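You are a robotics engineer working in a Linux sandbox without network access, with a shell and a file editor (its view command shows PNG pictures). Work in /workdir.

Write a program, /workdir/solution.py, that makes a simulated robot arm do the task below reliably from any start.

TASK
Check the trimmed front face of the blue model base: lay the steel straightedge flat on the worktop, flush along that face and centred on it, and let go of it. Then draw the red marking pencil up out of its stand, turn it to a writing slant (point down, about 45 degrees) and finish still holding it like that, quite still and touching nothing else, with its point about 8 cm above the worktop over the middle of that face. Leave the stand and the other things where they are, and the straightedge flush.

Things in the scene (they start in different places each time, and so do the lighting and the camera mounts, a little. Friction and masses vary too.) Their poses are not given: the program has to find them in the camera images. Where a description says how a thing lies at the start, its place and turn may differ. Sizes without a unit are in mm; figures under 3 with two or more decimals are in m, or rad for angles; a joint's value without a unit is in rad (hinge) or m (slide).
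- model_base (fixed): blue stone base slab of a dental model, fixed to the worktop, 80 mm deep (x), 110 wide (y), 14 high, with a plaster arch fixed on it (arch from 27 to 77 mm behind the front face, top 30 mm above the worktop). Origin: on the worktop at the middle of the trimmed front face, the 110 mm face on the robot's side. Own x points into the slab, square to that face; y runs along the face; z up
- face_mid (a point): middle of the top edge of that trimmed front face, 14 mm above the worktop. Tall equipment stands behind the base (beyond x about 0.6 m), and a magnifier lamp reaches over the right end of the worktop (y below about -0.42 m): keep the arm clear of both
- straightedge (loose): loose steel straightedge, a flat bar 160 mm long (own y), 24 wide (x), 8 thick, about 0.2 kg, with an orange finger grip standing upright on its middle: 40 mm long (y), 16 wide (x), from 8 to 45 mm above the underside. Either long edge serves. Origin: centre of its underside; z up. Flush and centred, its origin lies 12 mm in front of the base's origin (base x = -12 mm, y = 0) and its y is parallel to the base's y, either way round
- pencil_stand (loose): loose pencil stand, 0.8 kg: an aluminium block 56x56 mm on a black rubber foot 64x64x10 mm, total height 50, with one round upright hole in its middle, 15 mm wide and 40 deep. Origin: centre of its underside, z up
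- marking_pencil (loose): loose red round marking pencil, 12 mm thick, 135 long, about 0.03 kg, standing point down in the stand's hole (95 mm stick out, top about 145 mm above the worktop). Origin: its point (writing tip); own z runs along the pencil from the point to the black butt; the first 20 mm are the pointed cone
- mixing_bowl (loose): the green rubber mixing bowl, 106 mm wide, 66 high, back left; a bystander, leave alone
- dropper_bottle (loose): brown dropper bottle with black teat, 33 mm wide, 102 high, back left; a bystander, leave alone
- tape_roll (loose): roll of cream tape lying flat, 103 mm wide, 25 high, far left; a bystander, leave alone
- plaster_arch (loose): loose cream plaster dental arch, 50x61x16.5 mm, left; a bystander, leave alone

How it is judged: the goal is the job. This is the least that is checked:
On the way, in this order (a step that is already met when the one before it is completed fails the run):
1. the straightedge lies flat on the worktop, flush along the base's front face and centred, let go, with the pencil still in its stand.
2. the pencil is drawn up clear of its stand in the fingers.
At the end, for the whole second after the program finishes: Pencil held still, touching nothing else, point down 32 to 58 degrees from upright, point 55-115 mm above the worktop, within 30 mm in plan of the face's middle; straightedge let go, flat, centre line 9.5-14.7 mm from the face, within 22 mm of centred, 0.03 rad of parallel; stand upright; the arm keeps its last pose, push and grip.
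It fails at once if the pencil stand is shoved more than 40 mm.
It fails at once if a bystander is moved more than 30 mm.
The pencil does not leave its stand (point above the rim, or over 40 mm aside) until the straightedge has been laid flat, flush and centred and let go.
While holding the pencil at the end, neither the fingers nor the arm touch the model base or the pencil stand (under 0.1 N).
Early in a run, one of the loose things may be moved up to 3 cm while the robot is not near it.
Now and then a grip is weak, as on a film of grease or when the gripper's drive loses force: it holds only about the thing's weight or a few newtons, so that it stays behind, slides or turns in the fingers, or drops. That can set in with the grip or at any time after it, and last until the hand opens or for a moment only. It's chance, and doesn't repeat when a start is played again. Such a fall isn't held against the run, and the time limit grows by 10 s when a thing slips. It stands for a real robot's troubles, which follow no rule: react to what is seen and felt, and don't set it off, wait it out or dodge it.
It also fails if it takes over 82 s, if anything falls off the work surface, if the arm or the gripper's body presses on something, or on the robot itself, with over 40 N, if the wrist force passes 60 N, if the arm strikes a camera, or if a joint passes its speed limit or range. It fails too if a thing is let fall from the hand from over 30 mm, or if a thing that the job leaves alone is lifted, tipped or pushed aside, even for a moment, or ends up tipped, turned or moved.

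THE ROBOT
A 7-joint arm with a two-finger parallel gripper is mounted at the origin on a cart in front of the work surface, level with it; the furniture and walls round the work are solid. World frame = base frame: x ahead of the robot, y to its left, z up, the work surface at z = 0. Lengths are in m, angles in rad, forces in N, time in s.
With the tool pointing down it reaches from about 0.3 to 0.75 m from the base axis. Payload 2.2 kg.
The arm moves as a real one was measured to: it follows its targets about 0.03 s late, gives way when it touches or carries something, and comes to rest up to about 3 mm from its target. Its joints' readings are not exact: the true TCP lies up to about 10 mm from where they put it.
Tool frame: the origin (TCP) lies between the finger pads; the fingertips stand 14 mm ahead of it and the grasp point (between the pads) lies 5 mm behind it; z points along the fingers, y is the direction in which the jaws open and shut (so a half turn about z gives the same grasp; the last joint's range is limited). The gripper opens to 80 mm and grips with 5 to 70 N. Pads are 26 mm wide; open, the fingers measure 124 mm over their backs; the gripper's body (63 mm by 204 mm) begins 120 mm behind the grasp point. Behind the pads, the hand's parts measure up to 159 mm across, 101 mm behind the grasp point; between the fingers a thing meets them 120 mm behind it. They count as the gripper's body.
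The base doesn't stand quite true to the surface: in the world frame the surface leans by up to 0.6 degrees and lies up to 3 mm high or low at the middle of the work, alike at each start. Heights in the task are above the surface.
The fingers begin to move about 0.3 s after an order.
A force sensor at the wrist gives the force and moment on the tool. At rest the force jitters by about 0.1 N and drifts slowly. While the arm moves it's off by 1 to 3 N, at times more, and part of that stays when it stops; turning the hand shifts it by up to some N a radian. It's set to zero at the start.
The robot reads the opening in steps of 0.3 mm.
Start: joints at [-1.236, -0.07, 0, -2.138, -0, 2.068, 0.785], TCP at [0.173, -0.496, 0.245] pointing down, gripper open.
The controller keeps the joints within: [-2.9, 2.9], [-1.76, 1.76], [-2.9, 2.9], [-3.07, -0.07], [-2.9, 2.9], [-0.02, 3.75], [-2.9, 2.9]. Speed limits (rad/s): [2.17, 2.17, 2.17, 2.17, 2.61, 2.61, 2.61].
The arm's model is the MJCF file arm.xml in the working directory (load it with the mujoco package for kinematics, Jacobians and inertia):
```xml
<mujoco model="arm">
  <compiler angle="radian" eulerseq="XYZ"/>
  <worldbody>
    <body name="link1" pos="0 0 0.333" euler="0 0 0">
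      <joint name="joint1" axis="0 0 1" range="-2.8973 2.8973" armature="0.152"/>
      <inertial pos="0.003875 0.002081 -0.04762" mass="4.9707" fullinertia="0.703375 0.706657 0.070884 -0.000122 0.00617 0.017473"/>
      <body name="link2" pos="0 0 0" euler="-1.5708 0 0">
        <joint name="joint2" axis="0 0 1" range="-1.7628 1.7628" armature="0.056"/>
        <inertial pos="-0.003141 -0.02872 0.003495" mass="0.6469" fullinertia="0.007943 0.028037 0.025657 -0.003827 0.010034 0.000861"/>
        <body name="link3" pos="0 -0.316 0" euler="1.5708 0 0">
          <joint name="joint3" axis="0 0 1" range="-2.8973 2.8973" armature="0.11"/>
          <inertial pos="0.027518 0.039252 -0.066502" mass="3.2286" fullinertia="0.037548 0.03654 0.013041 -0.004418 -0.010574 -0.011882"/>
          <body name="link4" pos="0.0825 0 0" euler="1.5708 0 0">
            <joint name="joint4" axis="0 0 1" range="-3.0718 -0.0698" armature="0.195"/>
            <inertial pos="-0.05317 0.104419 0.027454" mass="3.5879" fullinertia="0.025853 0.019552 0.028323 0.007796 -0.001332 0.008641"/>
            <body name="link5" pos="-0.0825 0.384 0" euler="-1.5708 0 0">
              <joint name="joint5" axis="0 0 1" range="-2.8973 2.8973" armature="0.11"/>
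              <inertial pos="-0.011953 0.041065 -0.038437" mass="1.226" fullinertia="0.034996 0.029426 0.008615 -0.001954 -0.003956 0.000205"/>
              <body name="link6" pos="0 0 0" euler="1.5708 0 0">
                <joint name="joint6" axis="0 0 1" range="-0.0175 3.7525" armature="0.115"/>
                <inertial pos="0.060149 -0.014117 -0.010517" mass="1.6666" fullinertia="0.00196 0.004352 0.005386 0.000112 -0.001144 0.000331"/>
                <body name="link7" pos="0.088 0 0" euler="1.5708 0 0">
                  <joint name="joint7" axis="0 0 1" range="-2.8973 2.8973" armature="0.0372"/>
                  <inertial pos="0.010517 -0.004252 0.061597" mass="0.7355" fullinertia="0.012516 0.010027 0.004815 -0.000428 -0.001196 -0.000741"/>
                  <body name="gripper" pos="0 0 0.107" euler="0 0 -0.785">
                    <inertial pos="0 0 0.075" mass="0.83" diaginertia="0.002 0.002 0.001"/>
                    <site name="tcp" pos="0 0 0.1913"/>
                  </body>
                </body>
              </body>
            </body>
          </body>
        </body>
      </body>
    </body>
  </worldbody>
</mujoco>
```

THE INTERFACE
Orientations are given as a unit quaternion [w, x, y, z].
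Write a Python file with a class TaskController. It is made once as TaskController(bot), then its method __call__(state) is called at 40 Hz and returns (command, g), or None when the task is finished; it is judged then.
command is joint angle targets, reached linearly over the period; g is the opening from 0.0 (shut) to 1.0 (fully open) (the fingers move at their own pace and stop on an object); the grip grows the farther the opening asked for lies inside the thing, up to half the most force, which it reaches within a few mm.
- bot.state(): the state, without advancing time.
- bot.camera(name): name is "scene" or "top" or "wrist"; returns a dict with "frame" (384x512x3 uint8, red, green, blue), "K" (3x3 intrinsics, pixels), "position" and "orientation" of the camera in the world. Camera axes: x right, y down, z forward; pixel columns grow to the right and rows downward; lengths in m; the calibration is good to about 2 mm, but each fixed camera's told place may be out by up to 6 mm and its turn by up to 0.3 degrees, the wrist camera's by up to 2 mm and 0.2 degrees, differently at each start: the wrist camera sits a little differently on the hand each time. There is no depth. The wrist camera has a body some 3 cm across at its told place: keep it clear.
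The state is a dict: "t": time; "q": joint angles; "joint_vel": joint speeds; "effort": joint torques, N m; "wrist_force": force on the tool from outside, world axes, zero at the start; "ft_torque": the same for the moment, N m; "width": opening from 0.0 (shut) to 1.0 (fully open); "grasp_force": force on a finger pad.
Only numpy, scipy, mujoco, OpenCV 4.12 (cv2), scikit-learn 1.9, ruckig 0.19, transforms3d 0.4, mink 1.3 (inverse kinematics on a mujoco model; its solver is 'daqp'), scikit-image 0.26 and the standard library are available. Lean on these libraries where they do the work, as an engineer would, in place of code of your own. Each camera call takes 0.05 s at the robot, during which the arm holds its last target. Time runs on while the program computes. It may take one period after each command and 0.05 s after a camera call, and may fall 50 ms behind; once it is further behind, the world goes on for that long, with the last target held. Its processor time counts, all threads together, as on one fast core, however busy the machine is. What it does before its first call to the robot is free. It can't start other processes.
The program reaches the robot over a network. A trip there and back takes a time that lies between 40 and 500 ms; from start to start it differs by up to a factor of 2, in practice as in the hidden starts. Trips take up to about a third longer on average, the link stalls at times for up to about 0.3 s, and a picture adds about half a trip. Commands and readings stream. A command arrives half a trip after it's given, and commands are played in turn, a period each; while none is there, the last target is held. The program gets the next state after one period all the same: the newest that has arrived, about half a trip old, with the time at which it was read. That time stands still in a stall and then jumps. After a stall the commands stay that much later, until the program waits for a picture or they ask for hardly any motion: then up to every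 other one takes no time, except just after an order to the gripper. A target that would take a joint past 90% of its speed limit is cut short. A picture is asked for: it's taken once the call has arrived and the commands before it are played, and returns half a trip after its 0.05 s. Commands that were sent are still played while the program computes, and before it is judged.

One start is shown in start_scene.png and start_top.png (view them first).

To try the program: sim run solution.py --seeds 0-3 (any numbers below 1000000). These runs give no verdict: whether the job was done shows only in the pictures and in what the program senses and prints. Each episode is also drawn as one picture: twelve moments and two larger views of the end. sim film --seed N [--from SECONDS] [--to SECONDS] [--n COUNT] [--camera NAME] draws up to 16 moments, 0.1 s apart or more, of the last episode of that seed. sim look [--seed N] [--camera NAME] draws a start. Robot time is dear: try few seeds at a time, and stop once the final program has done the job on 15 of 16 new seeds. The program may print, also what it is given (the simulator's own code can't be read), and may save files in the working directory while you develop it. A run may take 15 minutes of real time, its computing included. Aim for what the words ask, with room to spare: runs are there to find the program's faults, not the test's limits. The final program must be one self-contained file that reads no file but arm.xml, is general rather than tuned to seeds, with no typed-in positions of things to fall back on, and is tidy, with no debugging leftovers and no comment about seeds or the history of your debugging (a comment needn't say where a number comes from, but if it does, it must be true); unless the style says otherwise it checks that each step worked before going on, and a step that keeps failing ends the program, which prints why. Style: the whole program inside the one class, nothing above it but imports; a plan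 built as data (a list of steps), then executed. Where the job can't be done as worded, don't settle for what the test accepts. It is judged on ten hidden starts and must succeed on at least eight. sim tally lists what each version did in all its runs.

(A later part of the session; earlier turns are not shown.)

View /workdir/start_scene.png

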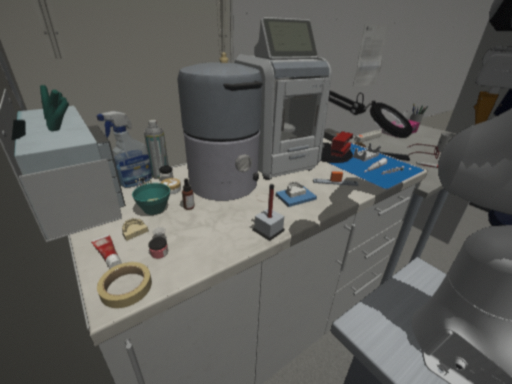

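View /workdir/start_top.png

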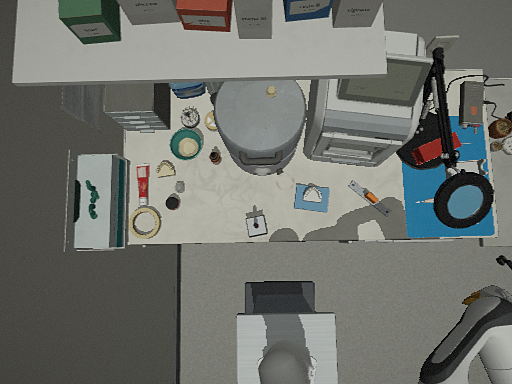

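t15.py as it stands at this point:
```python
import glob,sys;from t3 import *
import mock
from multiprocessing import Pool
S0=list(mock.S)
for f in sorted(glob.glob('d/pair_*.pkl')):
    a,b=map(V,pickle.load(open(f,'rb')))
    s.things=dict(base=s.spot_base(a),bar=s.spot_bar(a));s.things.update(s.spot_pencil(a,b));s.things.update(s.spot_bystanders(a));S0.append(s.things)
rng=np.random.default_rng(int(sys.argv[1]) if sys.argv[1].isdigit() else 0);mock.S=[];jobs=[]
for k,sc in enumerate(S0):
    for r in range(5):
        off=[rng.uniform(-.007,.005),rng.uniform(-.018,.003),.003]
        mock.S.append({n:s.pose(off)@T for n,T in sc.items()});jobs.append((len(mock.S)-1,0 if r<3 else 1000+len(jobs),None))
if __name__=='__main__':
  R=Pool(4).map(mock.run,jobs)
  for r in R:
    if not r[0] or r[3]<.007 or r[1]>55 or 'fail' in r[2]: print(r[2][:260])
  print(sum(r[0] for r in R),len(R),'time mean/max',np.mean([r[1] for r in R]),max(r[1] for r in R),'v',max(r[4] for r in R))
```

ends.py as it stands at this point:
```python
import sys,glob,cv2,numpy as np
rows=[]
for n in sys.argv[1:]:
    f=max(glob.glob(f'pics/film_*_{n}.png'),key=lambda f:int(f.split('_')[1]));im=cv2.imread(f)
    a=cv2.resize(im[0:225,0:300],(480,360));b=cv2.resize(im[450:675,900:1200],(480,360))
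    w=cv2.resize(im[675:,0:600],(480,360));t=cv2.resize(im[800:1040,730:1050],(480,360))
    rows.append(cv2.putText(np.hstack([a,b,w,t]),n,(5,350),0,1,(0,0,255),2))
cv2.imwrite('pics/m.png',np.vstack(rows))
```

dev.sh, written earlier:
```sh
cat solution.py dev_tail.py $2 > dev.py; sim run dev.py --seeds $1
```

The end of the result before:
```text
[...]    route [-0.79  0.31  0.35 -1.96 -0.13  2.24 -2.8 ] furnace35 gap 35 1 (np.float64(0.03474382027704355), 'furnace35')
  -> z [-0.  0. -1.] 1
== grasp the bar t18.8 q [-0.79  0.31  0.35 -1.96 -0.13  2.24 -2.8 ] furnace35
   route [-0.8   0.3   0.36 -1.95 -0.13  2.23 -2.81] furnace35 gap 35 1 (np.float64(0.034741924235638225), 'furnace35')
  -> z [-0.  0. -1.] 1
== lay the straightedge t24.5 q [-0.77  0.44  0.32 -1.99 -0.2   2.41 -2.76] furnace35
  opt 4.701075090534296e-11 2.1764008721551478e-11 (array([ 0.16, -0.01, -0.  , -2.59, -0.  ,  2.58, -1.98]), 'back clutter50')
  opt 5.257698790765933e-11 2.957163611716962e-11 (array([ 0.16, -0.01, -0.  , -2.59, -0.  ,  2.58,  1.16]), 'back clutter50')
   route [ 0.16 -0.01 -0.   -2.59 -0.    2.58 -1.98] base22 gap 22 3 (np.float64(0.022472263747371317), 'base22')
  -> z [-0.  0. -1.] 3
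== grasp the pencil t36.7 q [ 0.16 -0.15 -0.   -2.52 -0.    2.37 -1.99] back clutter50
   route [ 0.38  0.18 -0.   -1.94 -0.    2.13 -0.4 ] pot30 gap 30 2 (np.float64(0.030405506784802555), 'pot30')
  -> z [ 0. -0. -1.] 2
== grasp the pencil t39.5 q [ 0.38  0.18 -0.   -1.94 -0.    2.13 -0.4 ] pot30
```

```bash
cd /workdir && cat > t18.py <<'EOF'
import sys;sys.argv=['x','0']
from t15 import *
M=mock.M;exec(open('t14.py').read().split('M=mock.M')[1].split('oc,orr')[0])
oc=M.__call__;n=[0]
def call(m,st):
    r=oc(m,st);n[0]+=1
    if n[0]%12==0 and 5<st['t']<14: P('%.1f'%st['t'],m.tool()[:3,3].round(3),near(m,m.q,('bar','base')),m.held and (m.tool()@m.held[1])[:3,3].round(3))
    return r
M.__call__=call
mock.run(jobs[213])
EOF
export OMP_NUM_THREADS=1 OPENBLAS_NUM_THREADS=1; python t18.py
```

```text
5.1 [ 0.563 -0.306  0.141] furnace11 None
5.4 [ 0.564 -0.311  0.142] furnace15 None
5.7 [ 0.565 -0.314  0.143] furnace19 None
6.0 [ 0.565 -0.314  0.143] furnace19 None
6.3 [ 0.565 -0.314  0.143] furnace19 None
6.6 [ 0.565 -0.314  0.143] furnace19 None
6.9 [ 0.565 -0.314  0.143] furnace19 None
7.2 [ 0.565 -0.317  0.127] furnace18 None
7.5 [ 0.565 -0.324  0.092] furnace16 None
7.8 [ 0.566 -0.331  0.06 ] lamp12 None
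8.1 [ 0.566 -0.333  0.052] lamp10 None
8.4 [ 0.566 -0.333  0.052] lamp10 None
8.7 [ 0.566 -0.333  0.052] lamp10 None
9.0 [ 0.566 -0.334  0.046] lamp9 None
9.3 [ 0.566 -0.335  0.04 ] lamp8 None
9.6 [ 0.566 -0.335  0.04 ] lamp8 None
9.9 [ 0.566 -0.335  0.04 ] lamp8 None
10.2 [ 0.566 -0.335  0.04 ] lamp8 None
10.5 [ 0.566 -0.335  0.045] lamp0 [ 0.567 -0.342  0.009]
10.8 [ 0.566 -0.335  0.056] lamp0 [ 0.567 -0.342  0.019]
11.1 [ 0.565 -0.334  0.056] lamp0 [ 0.566 -0.341  0.02 ]
11.4 [ 0.556 -0.319  0.056] lamp14 [ 0.557 -0.327  0.02 ]
11.7 [ 0.546 -0.303  0.056] lamp30 [ 0.546 -0.311  0.02 ]
12.0 [ 0.544 -0.301  0.056] lamp32 [ 0.545 -0.308  0.02 ]
12.3 [ 0.544 -0.291  0.056] furnace37 [ 0.545 -0.296  0.019]
12.6 [ 0.544 -0.274  0.056] furnace35 [ 0.545 -0.274  0.019]
12.9 [ 0.544 -0.271  0.056] furnace35 [ 0.545 -0.271  0.019]
13.2 [ 0.544 -0.271  0.055] furnace35 [ 0.545 -0.271  0.018]
13.5 [ 0.544 -0.271  0.055] furnace35 [ 0.545 -0.271  0.018]
13.8 [ 0.544 -0.271  0.053] furnace35 [ 0.545 -0.271  0.016]
```

```bash
cd /workdir && sh dev.sh 200; sim run solution.py --seeds 129 | grep -v drawn; sim run solution.py --seeds 122 | grep -v drawn
```

```text
seed 200: ran (38.64 s, 1.22 s of it while the program computed)
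  peaks (forces smoothed over 0.04 s; joint_speed as a share of its limit): {'wrist_N': 16.55, 'joint_speed': 0.66}
  printed:
      marks [218.2 156.3 228.9 387.1 228.4] F 35.0
      marks [218.2 156.3 228.9 387.2 228.4] F 35.0
      marks [218.3 156.1 229.  387.2 228.4] F 35.0
      press [-0. -0. -1.] True 33.3 F [-2.3 -0.3  7. ]
      press [ 1.  -0.2 -0. ] True 8.4 F [-3.1  1.8  3. ]
    24.8 s: straightedge flush: gap -0.7 mm, off centre 0.2 mm, skew -0.002 rad
      slip pencil 2.9 [ 4.  0. 79.] [ 5. -0. 76.] w 9.2 F 35.0
      slip pencil 0.5 [ 5. -0. 76.] [ 4. -0. 77.] w 9.2 F 35.0
    37.0 s: done
    id 19474 susur@0.0 mebas@0.3 mesta@3.9 sistr@3.9 listr@8.5 castr@13.2 lastr@17.2 chstr@24.4 sipen@24.8 drpen@28.4 slpen@33.5
    final [-0.0656  1.0609 78.4449] 44.76692422332057 q [ 0.73 -0.06 -0.08 -2.58 -1.05  2.18 -1.52]
seed 200 drawn, picture: /workdir/pics/film_83_200.png
1 run
seed 129: ran (38.41 s, 1.62 s of it while the program computed)
  peaks (forces smoothed over 0.04 s; joint_speed as a share of its limit): {'wrist_N': 10.83, 'joint_speed': 0.48}
  printed:
    22.9 s: straightedge flush: gap -0.1 mm, off centre 1.3 mm, skew 0.003 rad
    37.1 s: done
1 run
seed 122: ran (41.59 s, 2.15 s of it while the program computed)
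  peaks (forces smoothed over 0.04 s; joint_speed as a share of its limit): {'wrist_N': 8.1, 'joint_speed': 0.7}
  printed:
    21.8 s: straightedge flush: gap 0.1 mm, off centre -0.3 mm, skew 0.001 rad
    31.0 s: the grip is only 2.2 N, gripping afresh
    32.7 s: the grip is only 7.2 N, gripping afresh
    40.3 s: done
1 run
```

```bash
cd /workdir && cat > inj_roll.py <<'EOF'

_B2=TaskController
class TaskController(_B2):
    moved_once=False
    def bar_grasps(s): return super().bar_grasps() if s.moved_once else []
    def rescue_grasps(s): return super().rescue_grasps()[1::3]+super().rescue_grasps()[2::3]
    def resettle_bar(s):
        yield from super().resettle_bar();s.moved_once=True;print('resettled',s.state['t'],s.grasp[:3,2])
EOF
cat > fl.py <<'EOF'
import sys,pickle,numpy as np
P,L=pickle.load(open(f'd/r_{sys.argv[1]}.pkl','rb'));o={}
for tag,st,q in L: k=int(st['t']);o[k]=max(o.get(k,0),np.linalg.norm(st['wrist_force']))
print(' '.join(f'{k}:{v:.0f}' for k,v in o.items()))
EOF
python fl.py 19474; sh dev.sh 200 inj_roll.py; python fl.py 19474; sim film --seed 200 --from 7 --to 20 --n 16 --camera scene
```

```text
0:3 1:3 2:6 3:4 4:3 5:4 6:2 7:2 8:2 9:2 10:1 11:2 12:2 13:4 14:3 15:7 16:3 17:2 18:2 19:17 20:5 21:10 22:5 23:3 24:0 25:5 26:3 27:3 28:1 29:3 30:1 31:3 32:2 33:2 34:3 35:3 36:3
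seed 200: ran (48.71 s, 1.37 s of it while the program computed)
  peaks (forces smoothed over 0.04 s; joint_speed as a share of its limit): {'wrist_N': 12.24, 'joint_speed': 0.66}
  printed:
    3.9 s: 'sight straightedge' failed: there is no room to grasp the bar
      press [ 0.  0. -1.] True 7.0 F [-0.2 -0.1 -1.6]
    resettled 17.0667 [ 0.0132 -0.1982 -0.9801]
      marks [217.9 156.3 228.7 387.3 228.1] F 35.0
      marks [217.9 156.4 228.7 387.3 228.2] F 35.0
      marks [218.3 156.1 228.8 387.2 228.2] F 35.0
      press [-0. -0. -1.] True 33.3 F [-1.3  0.1  2.9]
      press [ 1.  -0.2 -0. ] True 8.6 F [-5.2  2.1  4.1]
    34.9 s: straightedge flush: gap -0.8 mm, off centre 0.1 mm, skew -0.001 rad
      slip pencil 3.3 [ 4.  0. 79.] [ 4. -0. 76.] w 9.2 F 35.0
      slip pencil 0.0 [ 4. -0. 76.] [ 4. -0. 76.] w 9.2 F 35.0
    47.0 s: done
    id 19474 susur@0.0 mebas@0.3 mesta@3.9 sistr@3.9 sistr@17.1 listr@18.6 castr@23.4 lastr@27.3 chstr@34.5 sipen@34.9 drpen@38.2 slpen@43.6
    final [-0.4459  1.0921 78.6907] 44.76466839851238 q [ 0.73 -0.06 -0.09 -2.57 -1.04  2.17 -1.52]
seed 200 drawn, picture: /workdir/pics/film_86_200.png
1 run
0:3 1:3 2:6 3:4 4:4 5:2 6:2 7:2 8:2 9:1 10:3 11:3 12:2 13:3 14:6 15:3 16:2 17:2 18:1 19:2 20:2 21:1 22:2 23:4 24:5 25:8 26:4 27:3 28:6 29:7 30:6 31:12 32:6 33:3 34:0 35:4 36:3 37:2 38:1 39:2 40:2 41:4 42:2 43:2 44:3 45:4 46:2
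picture: /workdir/pics/part_2_200.png
```

View /workdir/pics/part_2_200.png

```bash
cd /workdir && awk 'length>120{print NR": "length}' solution.py; sed -n '/def carry_bar/,/def lay_bar/p;/def recover_bar/,/def refind_pencil/p;/def laying_poses/,/def pencil_grasps/p' solution.py
```

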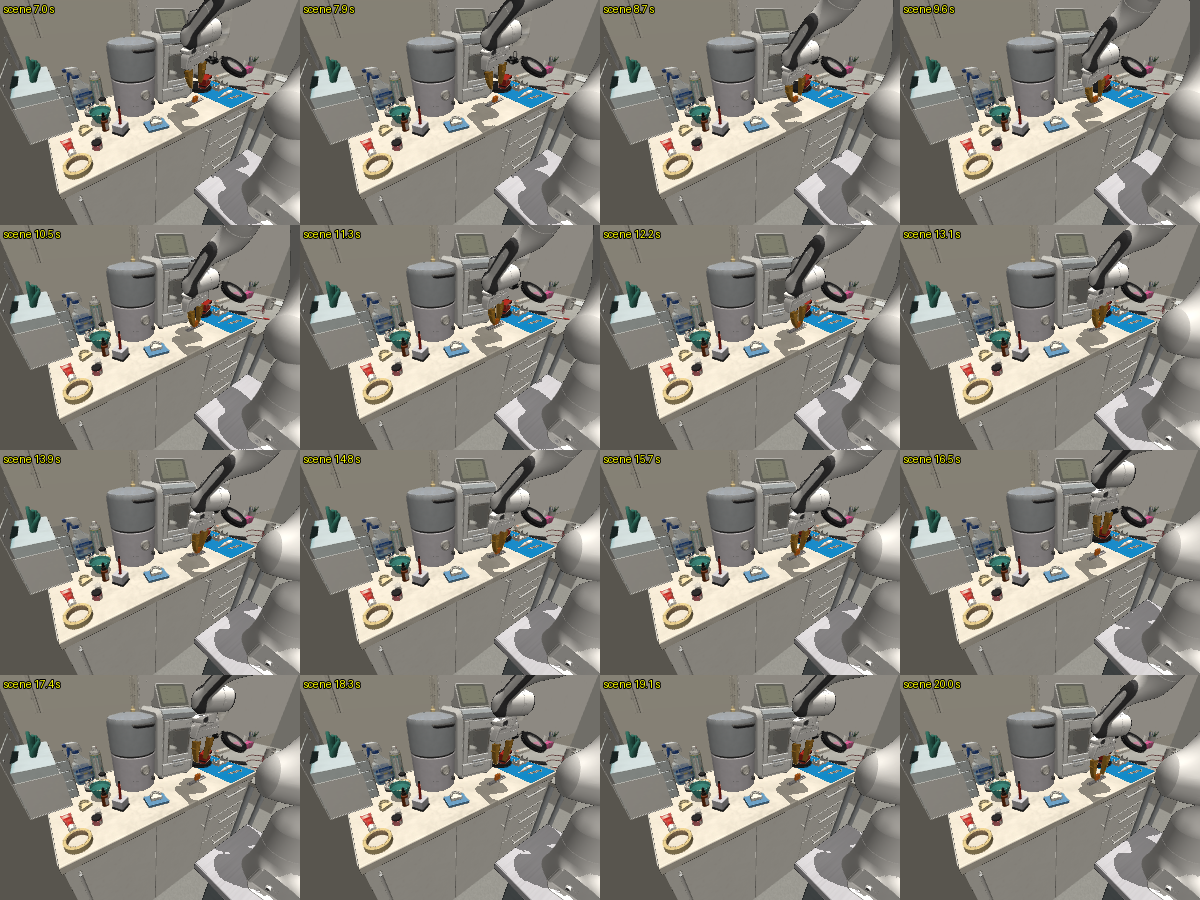

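```text
    def carry_bar(self):
        if self.clearance(self.q, ("base",)) < 0.012:
            yield from self.shift(self.way_out(0.03), 0.08)
        try:
            _, legs = self.choose(self.laying_poses(self.held[1]), "lay the straightedge", ("base", "stand"))
        except self.Fault:
            self.awkward_grasps.append(self.grasp)
            raise
        yield from self.travel(legs)
        yield from self.check_bar_seat()

    def lay_bar(self):
    def recover_bar(self):
        """Looks for the straightedge again, or shifts it if the trouble is how it lies."""
        back = self.pose([0, 0, -self.STANDOFF])
        if any(cost + self.rate(tool, ("bar", "base"), back)[0] < 20 for tool, cost in self.bar_grasps()):
            yield from self.refind_bar()
        else:
            yield from self.resettle_bar()

    def resettle_bar(self):
        """Takes a tipped or hemmed-in straightedge by any grasp and stands it where there is more room."""
        yield from self.sight("bar", self.rescue_grasps, self.locate_bar, ("bar", "base"))
        by_ends = abs(self.grasp[:3, 1] @ self.things["bar"][:3, 1]) > 0.7
        yield from self.take("bar", 0.040 if by_ends else 0.016)
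        yield from self.shift([0, 0, 0.016], 0.08)
        yield from self.shift(self.way_out(0.04), 0.08)
        tool = self.tool()
        righting = Rotation.align_vectors([[0, 0, 1]], [(tool @ self.held[1])[:3, 2]])[0].as_rotvec()
        options = []
        for share, inward in itertools.product((1, 0.8, 0.6), (0, 0.03, 0.06)):
            righted = self.pose(turn=share * righting) @ tool
            righted[:3, 3] = tool[0, 3], tool[1, 3] - inward * np.sign(tool[1, 3]), 0.055
            landing = self.rate(self.pose([0, 0, -0.02]) @ righted)[0]
            options.append((righted, 15 * (1 - share) + 10 * inward + min(landing, 20)))
        yield from self.travel(self.choose(options, "right the straightedge", ("base",))[1])
        yield from self.set_down_bar()
        bar = self.things["bar"]
        self.things["bar"] = self.pose(bar[:3, 3] * [1, 1, 0], [0, 0, np.arctan2(-bar[0, 1], bar[1, 1])])

    def refind_pencil(self):
    def laying_poses(self, seat):
        """Tool poses from which to lower the straightedge before the face, off centre only to spare the stand."""
        into_stand = np.linalg.inv(self.things["stand"]) @ self.things["base"]
        for aside in (0, 0.004, -0.004, 0.008, -0.008, 0.012, -0.012):
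            swept = self.corners(np.linspace(-0.024 - self.LANDING_GAP, 0, 12), [aside - 0.080, aside + 0.080], [0])
            if np.abs(self.moved(into_stand, swept)[:, :2]).max(axis=1).min() > 0.032 + 0.006:
                break
        else:
            aside = 0.012 * np.sign(-np.linalg.inv(into_stand)[1, 3])
        spots = [self.pose([-0.012 - self.LANDING_GAP, aside, 0], [0, 0, turn]) for turn in (0, np.pi)]
        tools = [self.things["base"] @ spot @ np.linalg.inv(seat) for spot in spots]
        back, raised = self.pose([0, 0, -self.STANDOFF]), self.pose([0, 0, self.CARRY_HEIGHT])
        touch = ("bar", "base", "stand")
        return [(raised @ tool, self.rate(tool, touch, back)[0] + 0.2 * self.rate(raised @ tool, touch)[0])
                for tool in tools]

    def bar_grasps(self):
        """Grasps on the ends of the finger grip, priced by their lean and the room left for laying.

        In a tight spot the hand may stand off centre: the closing fingers then draw the bar under it.
        """
        bar, options = self.things["bar"], []
        if bar[2, 2] < 0.96:
            return options
        for turn, lean in itertools.product((0, np.pi), self.LEANS):
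            grasp = self.pose([0, 0, self.BAR_GRIP_HEIGHT]) @ self.hand(turn, lean)
            cost = 2 * abs(lean) + min(cost for _, cost in self.laying_poses(np.linalg.inv(grasp)))
            cost += 20 * sum(self.apart(bar @ grasp, awkward)[1] < 0.15 for awkward in self.awkward_grasps)
            options += [(bar @ self.pose([0, aside, 0]) @ grasp, cost + 80 * abs(aside))
                        for aside in (0, 0.013, -0.013)]
        return options

    def rescue_grasps(self):
        """Grasps on the finger grip however the straightedge lies, with the fingertips above the worktop."""
        bar = self.things["bar"]
        heading = np.arctan2(bar[0, 1], -bar[1, 1])
        quarters, rolls = ((0, 1, 2, 3), (0, 0.2, -0.2)) if bar[2, 2] > 0.96 else ((0, 2), (0,))
        options = []
        for quarter, lean, roll in itertools.product(quarters, self.LEANS, rolls):
            hand = self.hand(heading + quarter * np.pi / 2, lean) @ self.pose(turn=[roll, 0, 0])
            tool = self.pose((bar @ [0, 0, 0.030, 1])[:3]) @ hand
            overhang = 0.014 * np.cos(lean) + 0.013 * np.sin(abs(lean)) + 0.1 * abs(roll)
            tool[2, 3] = max(tool[2, 3], self.things["base"][2, 3] + 0.003 + overhang)
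            options.append((tool, abs(lean) + 10 * abs(roll) + 2 * (1 + tool[:3, 2] @ bar[:3, 2])))
        return options

    def pencil_grasps(self):
```

```bash
cd /workdir && md5sum solution.py && sim run solution.py --seeds 132-135 | grep -v drawn && python ends.py 132 133 134 135
```

View /workdir/pics/m.png

```text
d6b7d99e92bb0c869293095cf62ee362  solution.py
seed 132: ran (44.76 s, 2.17 s of it while the program computed)
  peaks (forces smoothed over 0.04 s; joint_speed as a share of its limit): {'wrist_N': 7.56, 'joint_speed': 0.51}
  printed:
    24.3 s: straightedge flush: gap -0.3 mm, off centre -0.3 mm, skew -0.000 rad
    43.4 s: done
seed 133: ran (47.07 s, 1.59 s of it while the program computed)
  peaks (forces smoothed over 0.04 s; joint_speed as a share of its limit): {'wrist_N': 9.37, 'joint_speed': 0.49}
  printed:
    12.8 s: 'lift straightedge' failed: the straightedge has shifted in the fingers by 11 pixels
    34.1 s: straightedge flush: gap 0.4 mm, off centre 0.0 mm, skew -0.002 rad
    45.7 s: done
seed 134: ran (33.96 s, 1.27 s of it while the program computed)
  peaks (forces smoothed over 0.04 s; joint_speed as a share of its limit): {'wrist_N': 10.94, 'joint_speed': 0.49}
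  printed:
    21.8 s: straightedge flush: gap 0.3 mm, off centre 0.9 mm, skew -0.003 rad
    32.6 s: done
seed 135: ran (49.36 s, 1.8 s of it while the program computed)
  peaks (forces smoothed over 0.04 s; joint_speed as a share of its limit): {'wrist_N': 11.57, 'joint_speed': 0.52}
  printed:
    18.1 s: 'lay straightedge' failed: the face was not felt
    21.0 s: 'check straightedge' failed: gap 1.9 mm, off centre 0.6 mm, skew -0.002 rad
    37.1 s: straightedge flush: gap 0.2 mm, off centre 0.3 mm, skew -0.003 rad
    48.0 s: done
4 run
```

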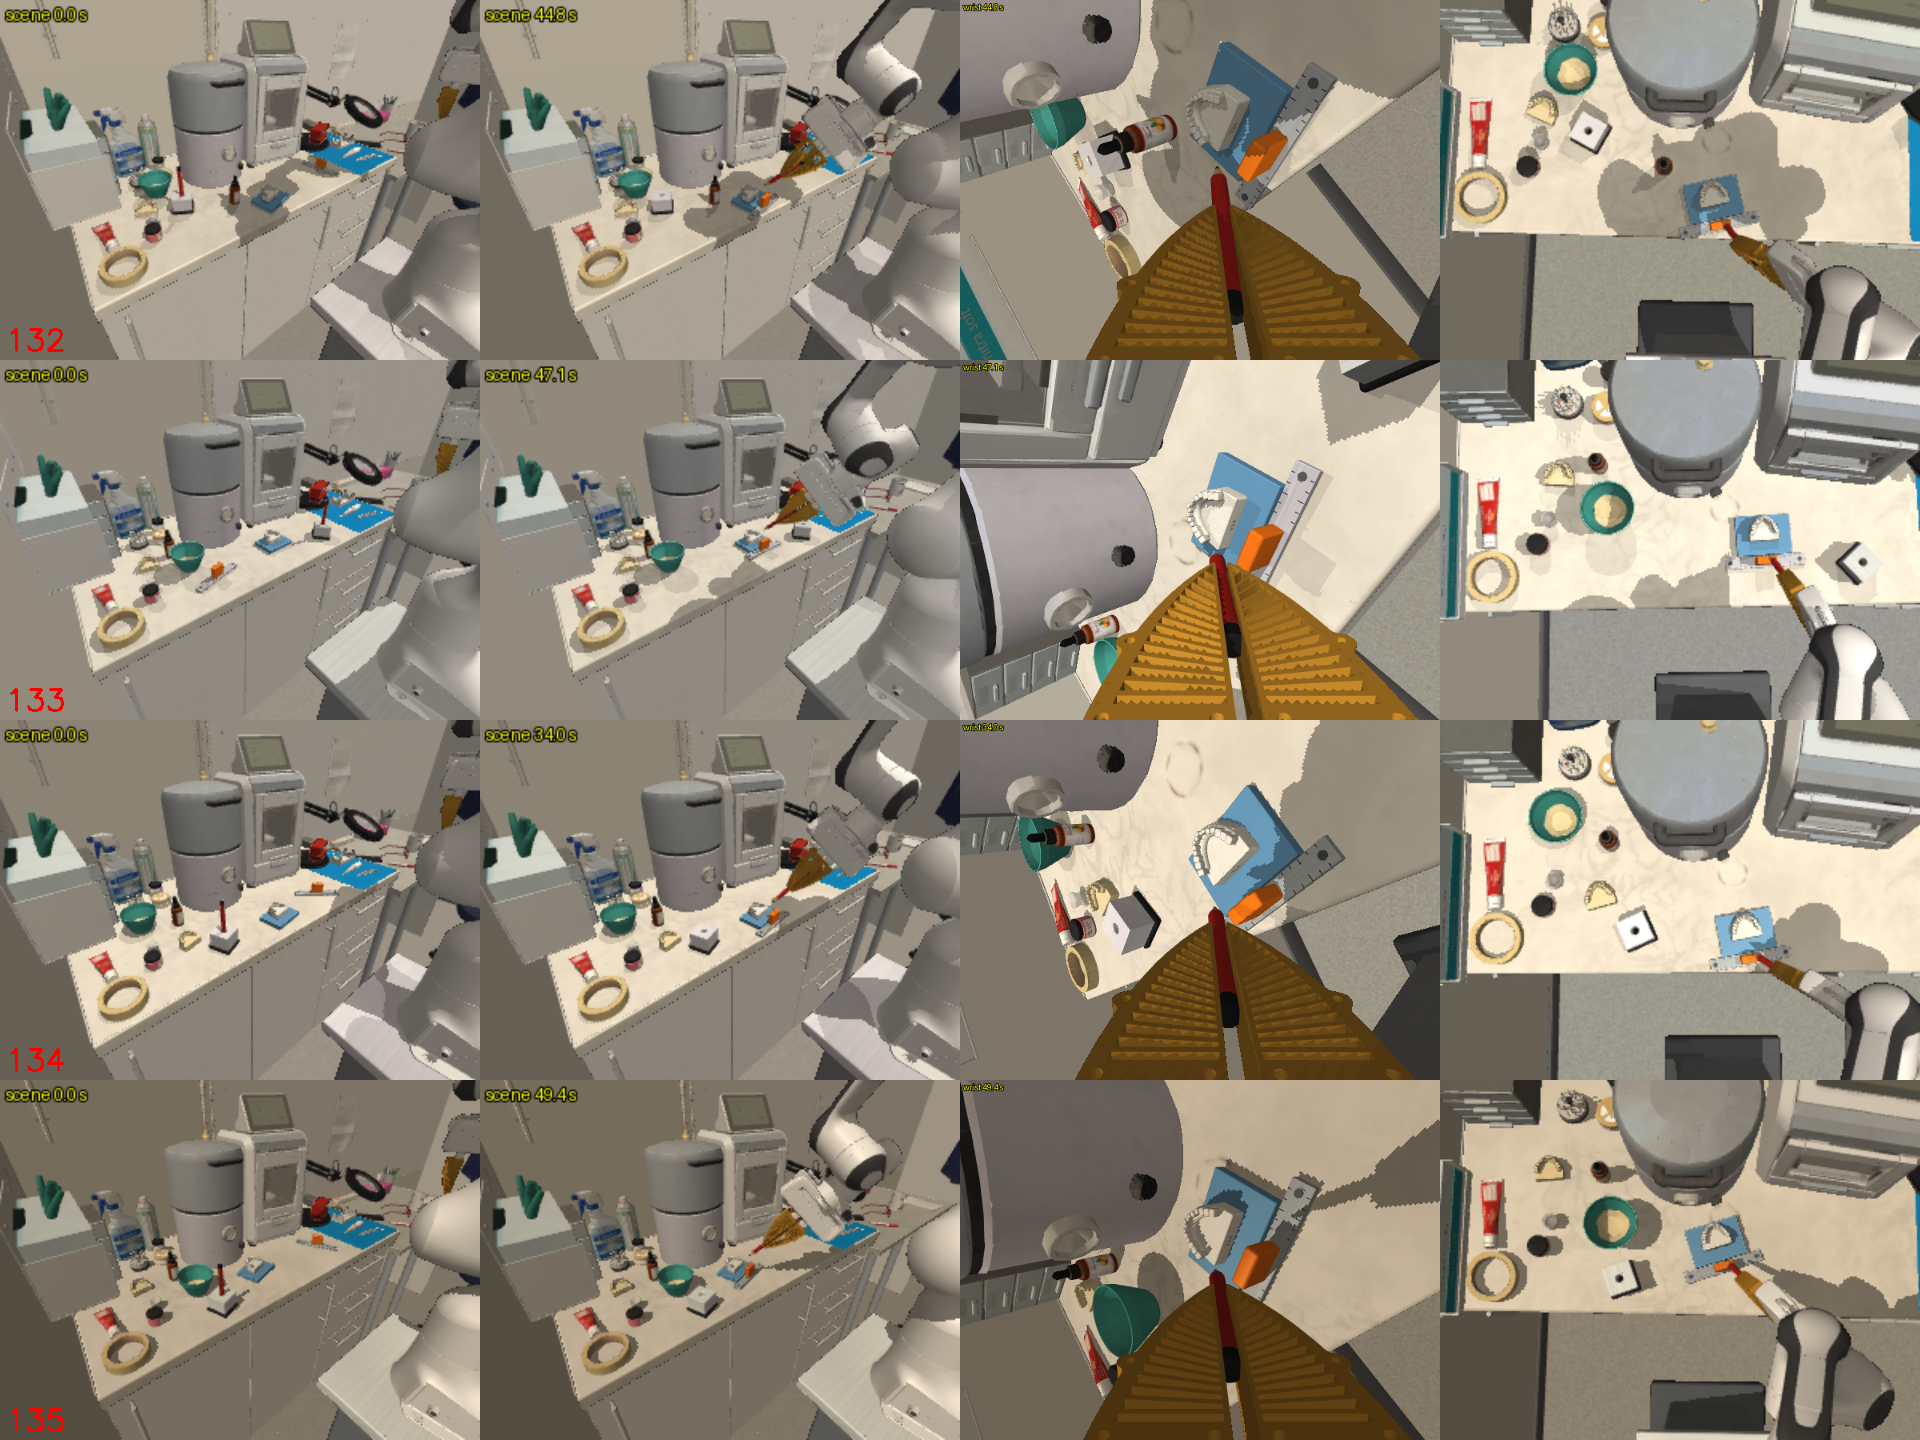

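```bash
cd /workdir && sim run solution.py --seeds 136-139 | grep -v drawn && python ends.py 136 137 138 139
```

View /workdir/pics/m.png

```text
seed 136: ran (38.06 s, 1.76 s of it while the program computed)
  peaks (forces smoothed over 0.04 s; joint_speed as a share of its limit): {'wrist_N': 11.65, 'joint_speed': 0.5}
  printed:
    26.7 s: straightedge flush: gap 0.5 mm, off centre 2.0 mm, skew -0.002 rad
    36.7 s: done
seed 137: ran (39.11 s, 2.27 s of it while the program computed)
  peaks (forces smoothed over 0.04 s; joint_speed as a share of its limit): {'wrist_N': 9.61, 'joint_speed': 0.47}
  printed:
    23.7 s: straightedge flush: gap -0.5 mm, off centre -0.6 mm, skew -0.001 rad
    37.8 s: done
seed 138: ran (38.96 s, 1.6 s of it while the program computed)
  peaks (forces smoothed over 0.04 s; joint_speed as a share of its limit): {'wrist_N': 12.15, 'joint_speed': 0.49}
  printed:
    26.2 s: straightedge flush: gap -0.7 mm, off centre 3.4 mm, skew -0.001 rad
    37.6 s: done
seed 139: ran (37.76 s, 1.49 s of it while the program computed)
  peaks (forces smoothed over 0.04 s; joint_speed as a share of its limit): {'wrist_N': 8.36, 'joint_speed': 0.53}
  printed:
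    24.4 s: straightedge flush: gap -0.8 mm, off centre -0.1 mm, skew -0.001 rad
    36.4 s: done
4 run
```

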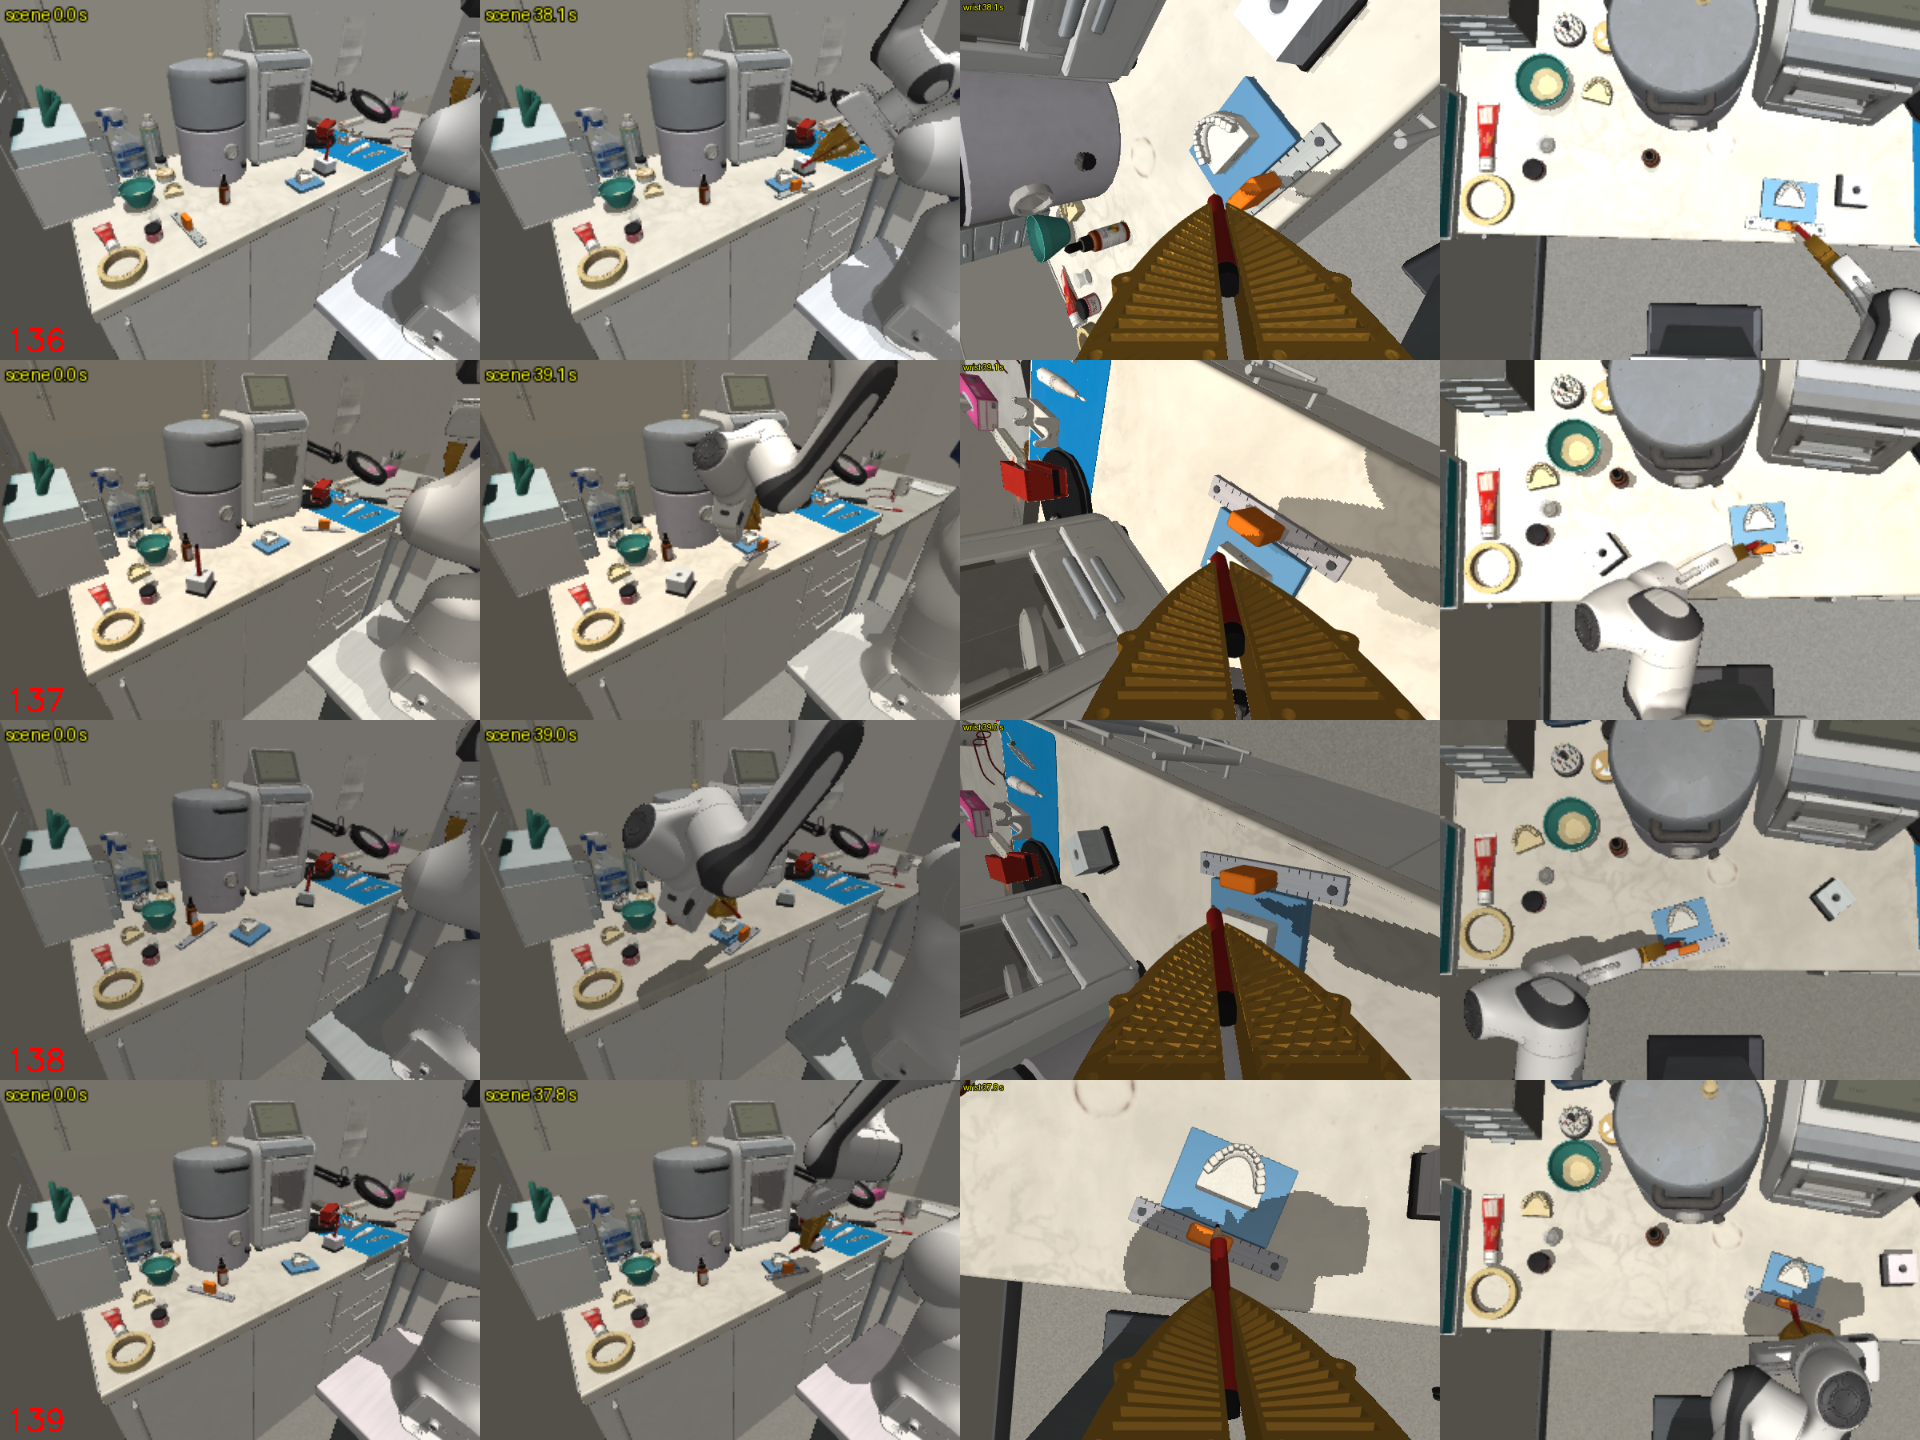

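```bash
cd /workdir && sim run solution.py --seeds 140-143 | grep -v drawn && python ends.py 140 141 142 143
```

View /workdir/pics/m.png

```text
seed 140: ran (35.09 s, 1.33 s of it while the program computed)
  peaks (forces smoothed over 0.04 s; joint_speed as a share of its limit): {'wrist_N': 11.77, 'joint_speed': 0.49}
  printed:
    22.5 s: straightedge flush: gap 0.5 mm, off centre 0.9 mm, skew -0.001 rad
    33.7 s: done
seed 141: ran (67.33 s, 1.75 s of it while the program computed)
  peaks (forces smoothed over 0.04 s; joint_speed as a share of its limit): {'wrist_N': 9.46, 'joint_speed': 0.5}
  printed:
    21.6 s: 'check straightedge' failed: gap -4.7 mm, off centre 1.1 mm, skew -0.003 rad
    36.7 s: 'check straightedge' failed: gap -3.2 mm, off centre 0.9 mm, skew -0.003 rad
    51.2 s: 'check straightedge' failed: gap -3.2 mm, off centre 0.9 mm, skew -0.002 rad
    65.9 s: 'check straightedge' failed: gap -4.3 mm, off centre 0.9 mm, skew -0.002 rad
    Giving up at 'check straightedge': it keeps failing
seed 142: ran (37.55 s, 2.08 s of it while the program computed)
  peaks (forces smoothed over 0.04 s; joint_speed as a share of its limit): {'wrist_N': 12.32, 'joint_speed': 0.61}
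  printed:
    22.7 s: straightedge flush: gap -0.3 mm, off centre 0.3 mm, skew -0.001 rad
    36.2 s: done
seed 143: ran (34.54 s, 1.18 s of it while the program computed)
  peaks (forces smoothed over 0.04 s; joint_speed as a share of its limit): {'wrist_N': 7.73, 'joint_speed': 0.49}
  printed:
    22.3 s: straightedge flush: gap -1.0 mm, off centre -0.3 mm, skew -0.003 rad
    33.2 s: done
4 run
```

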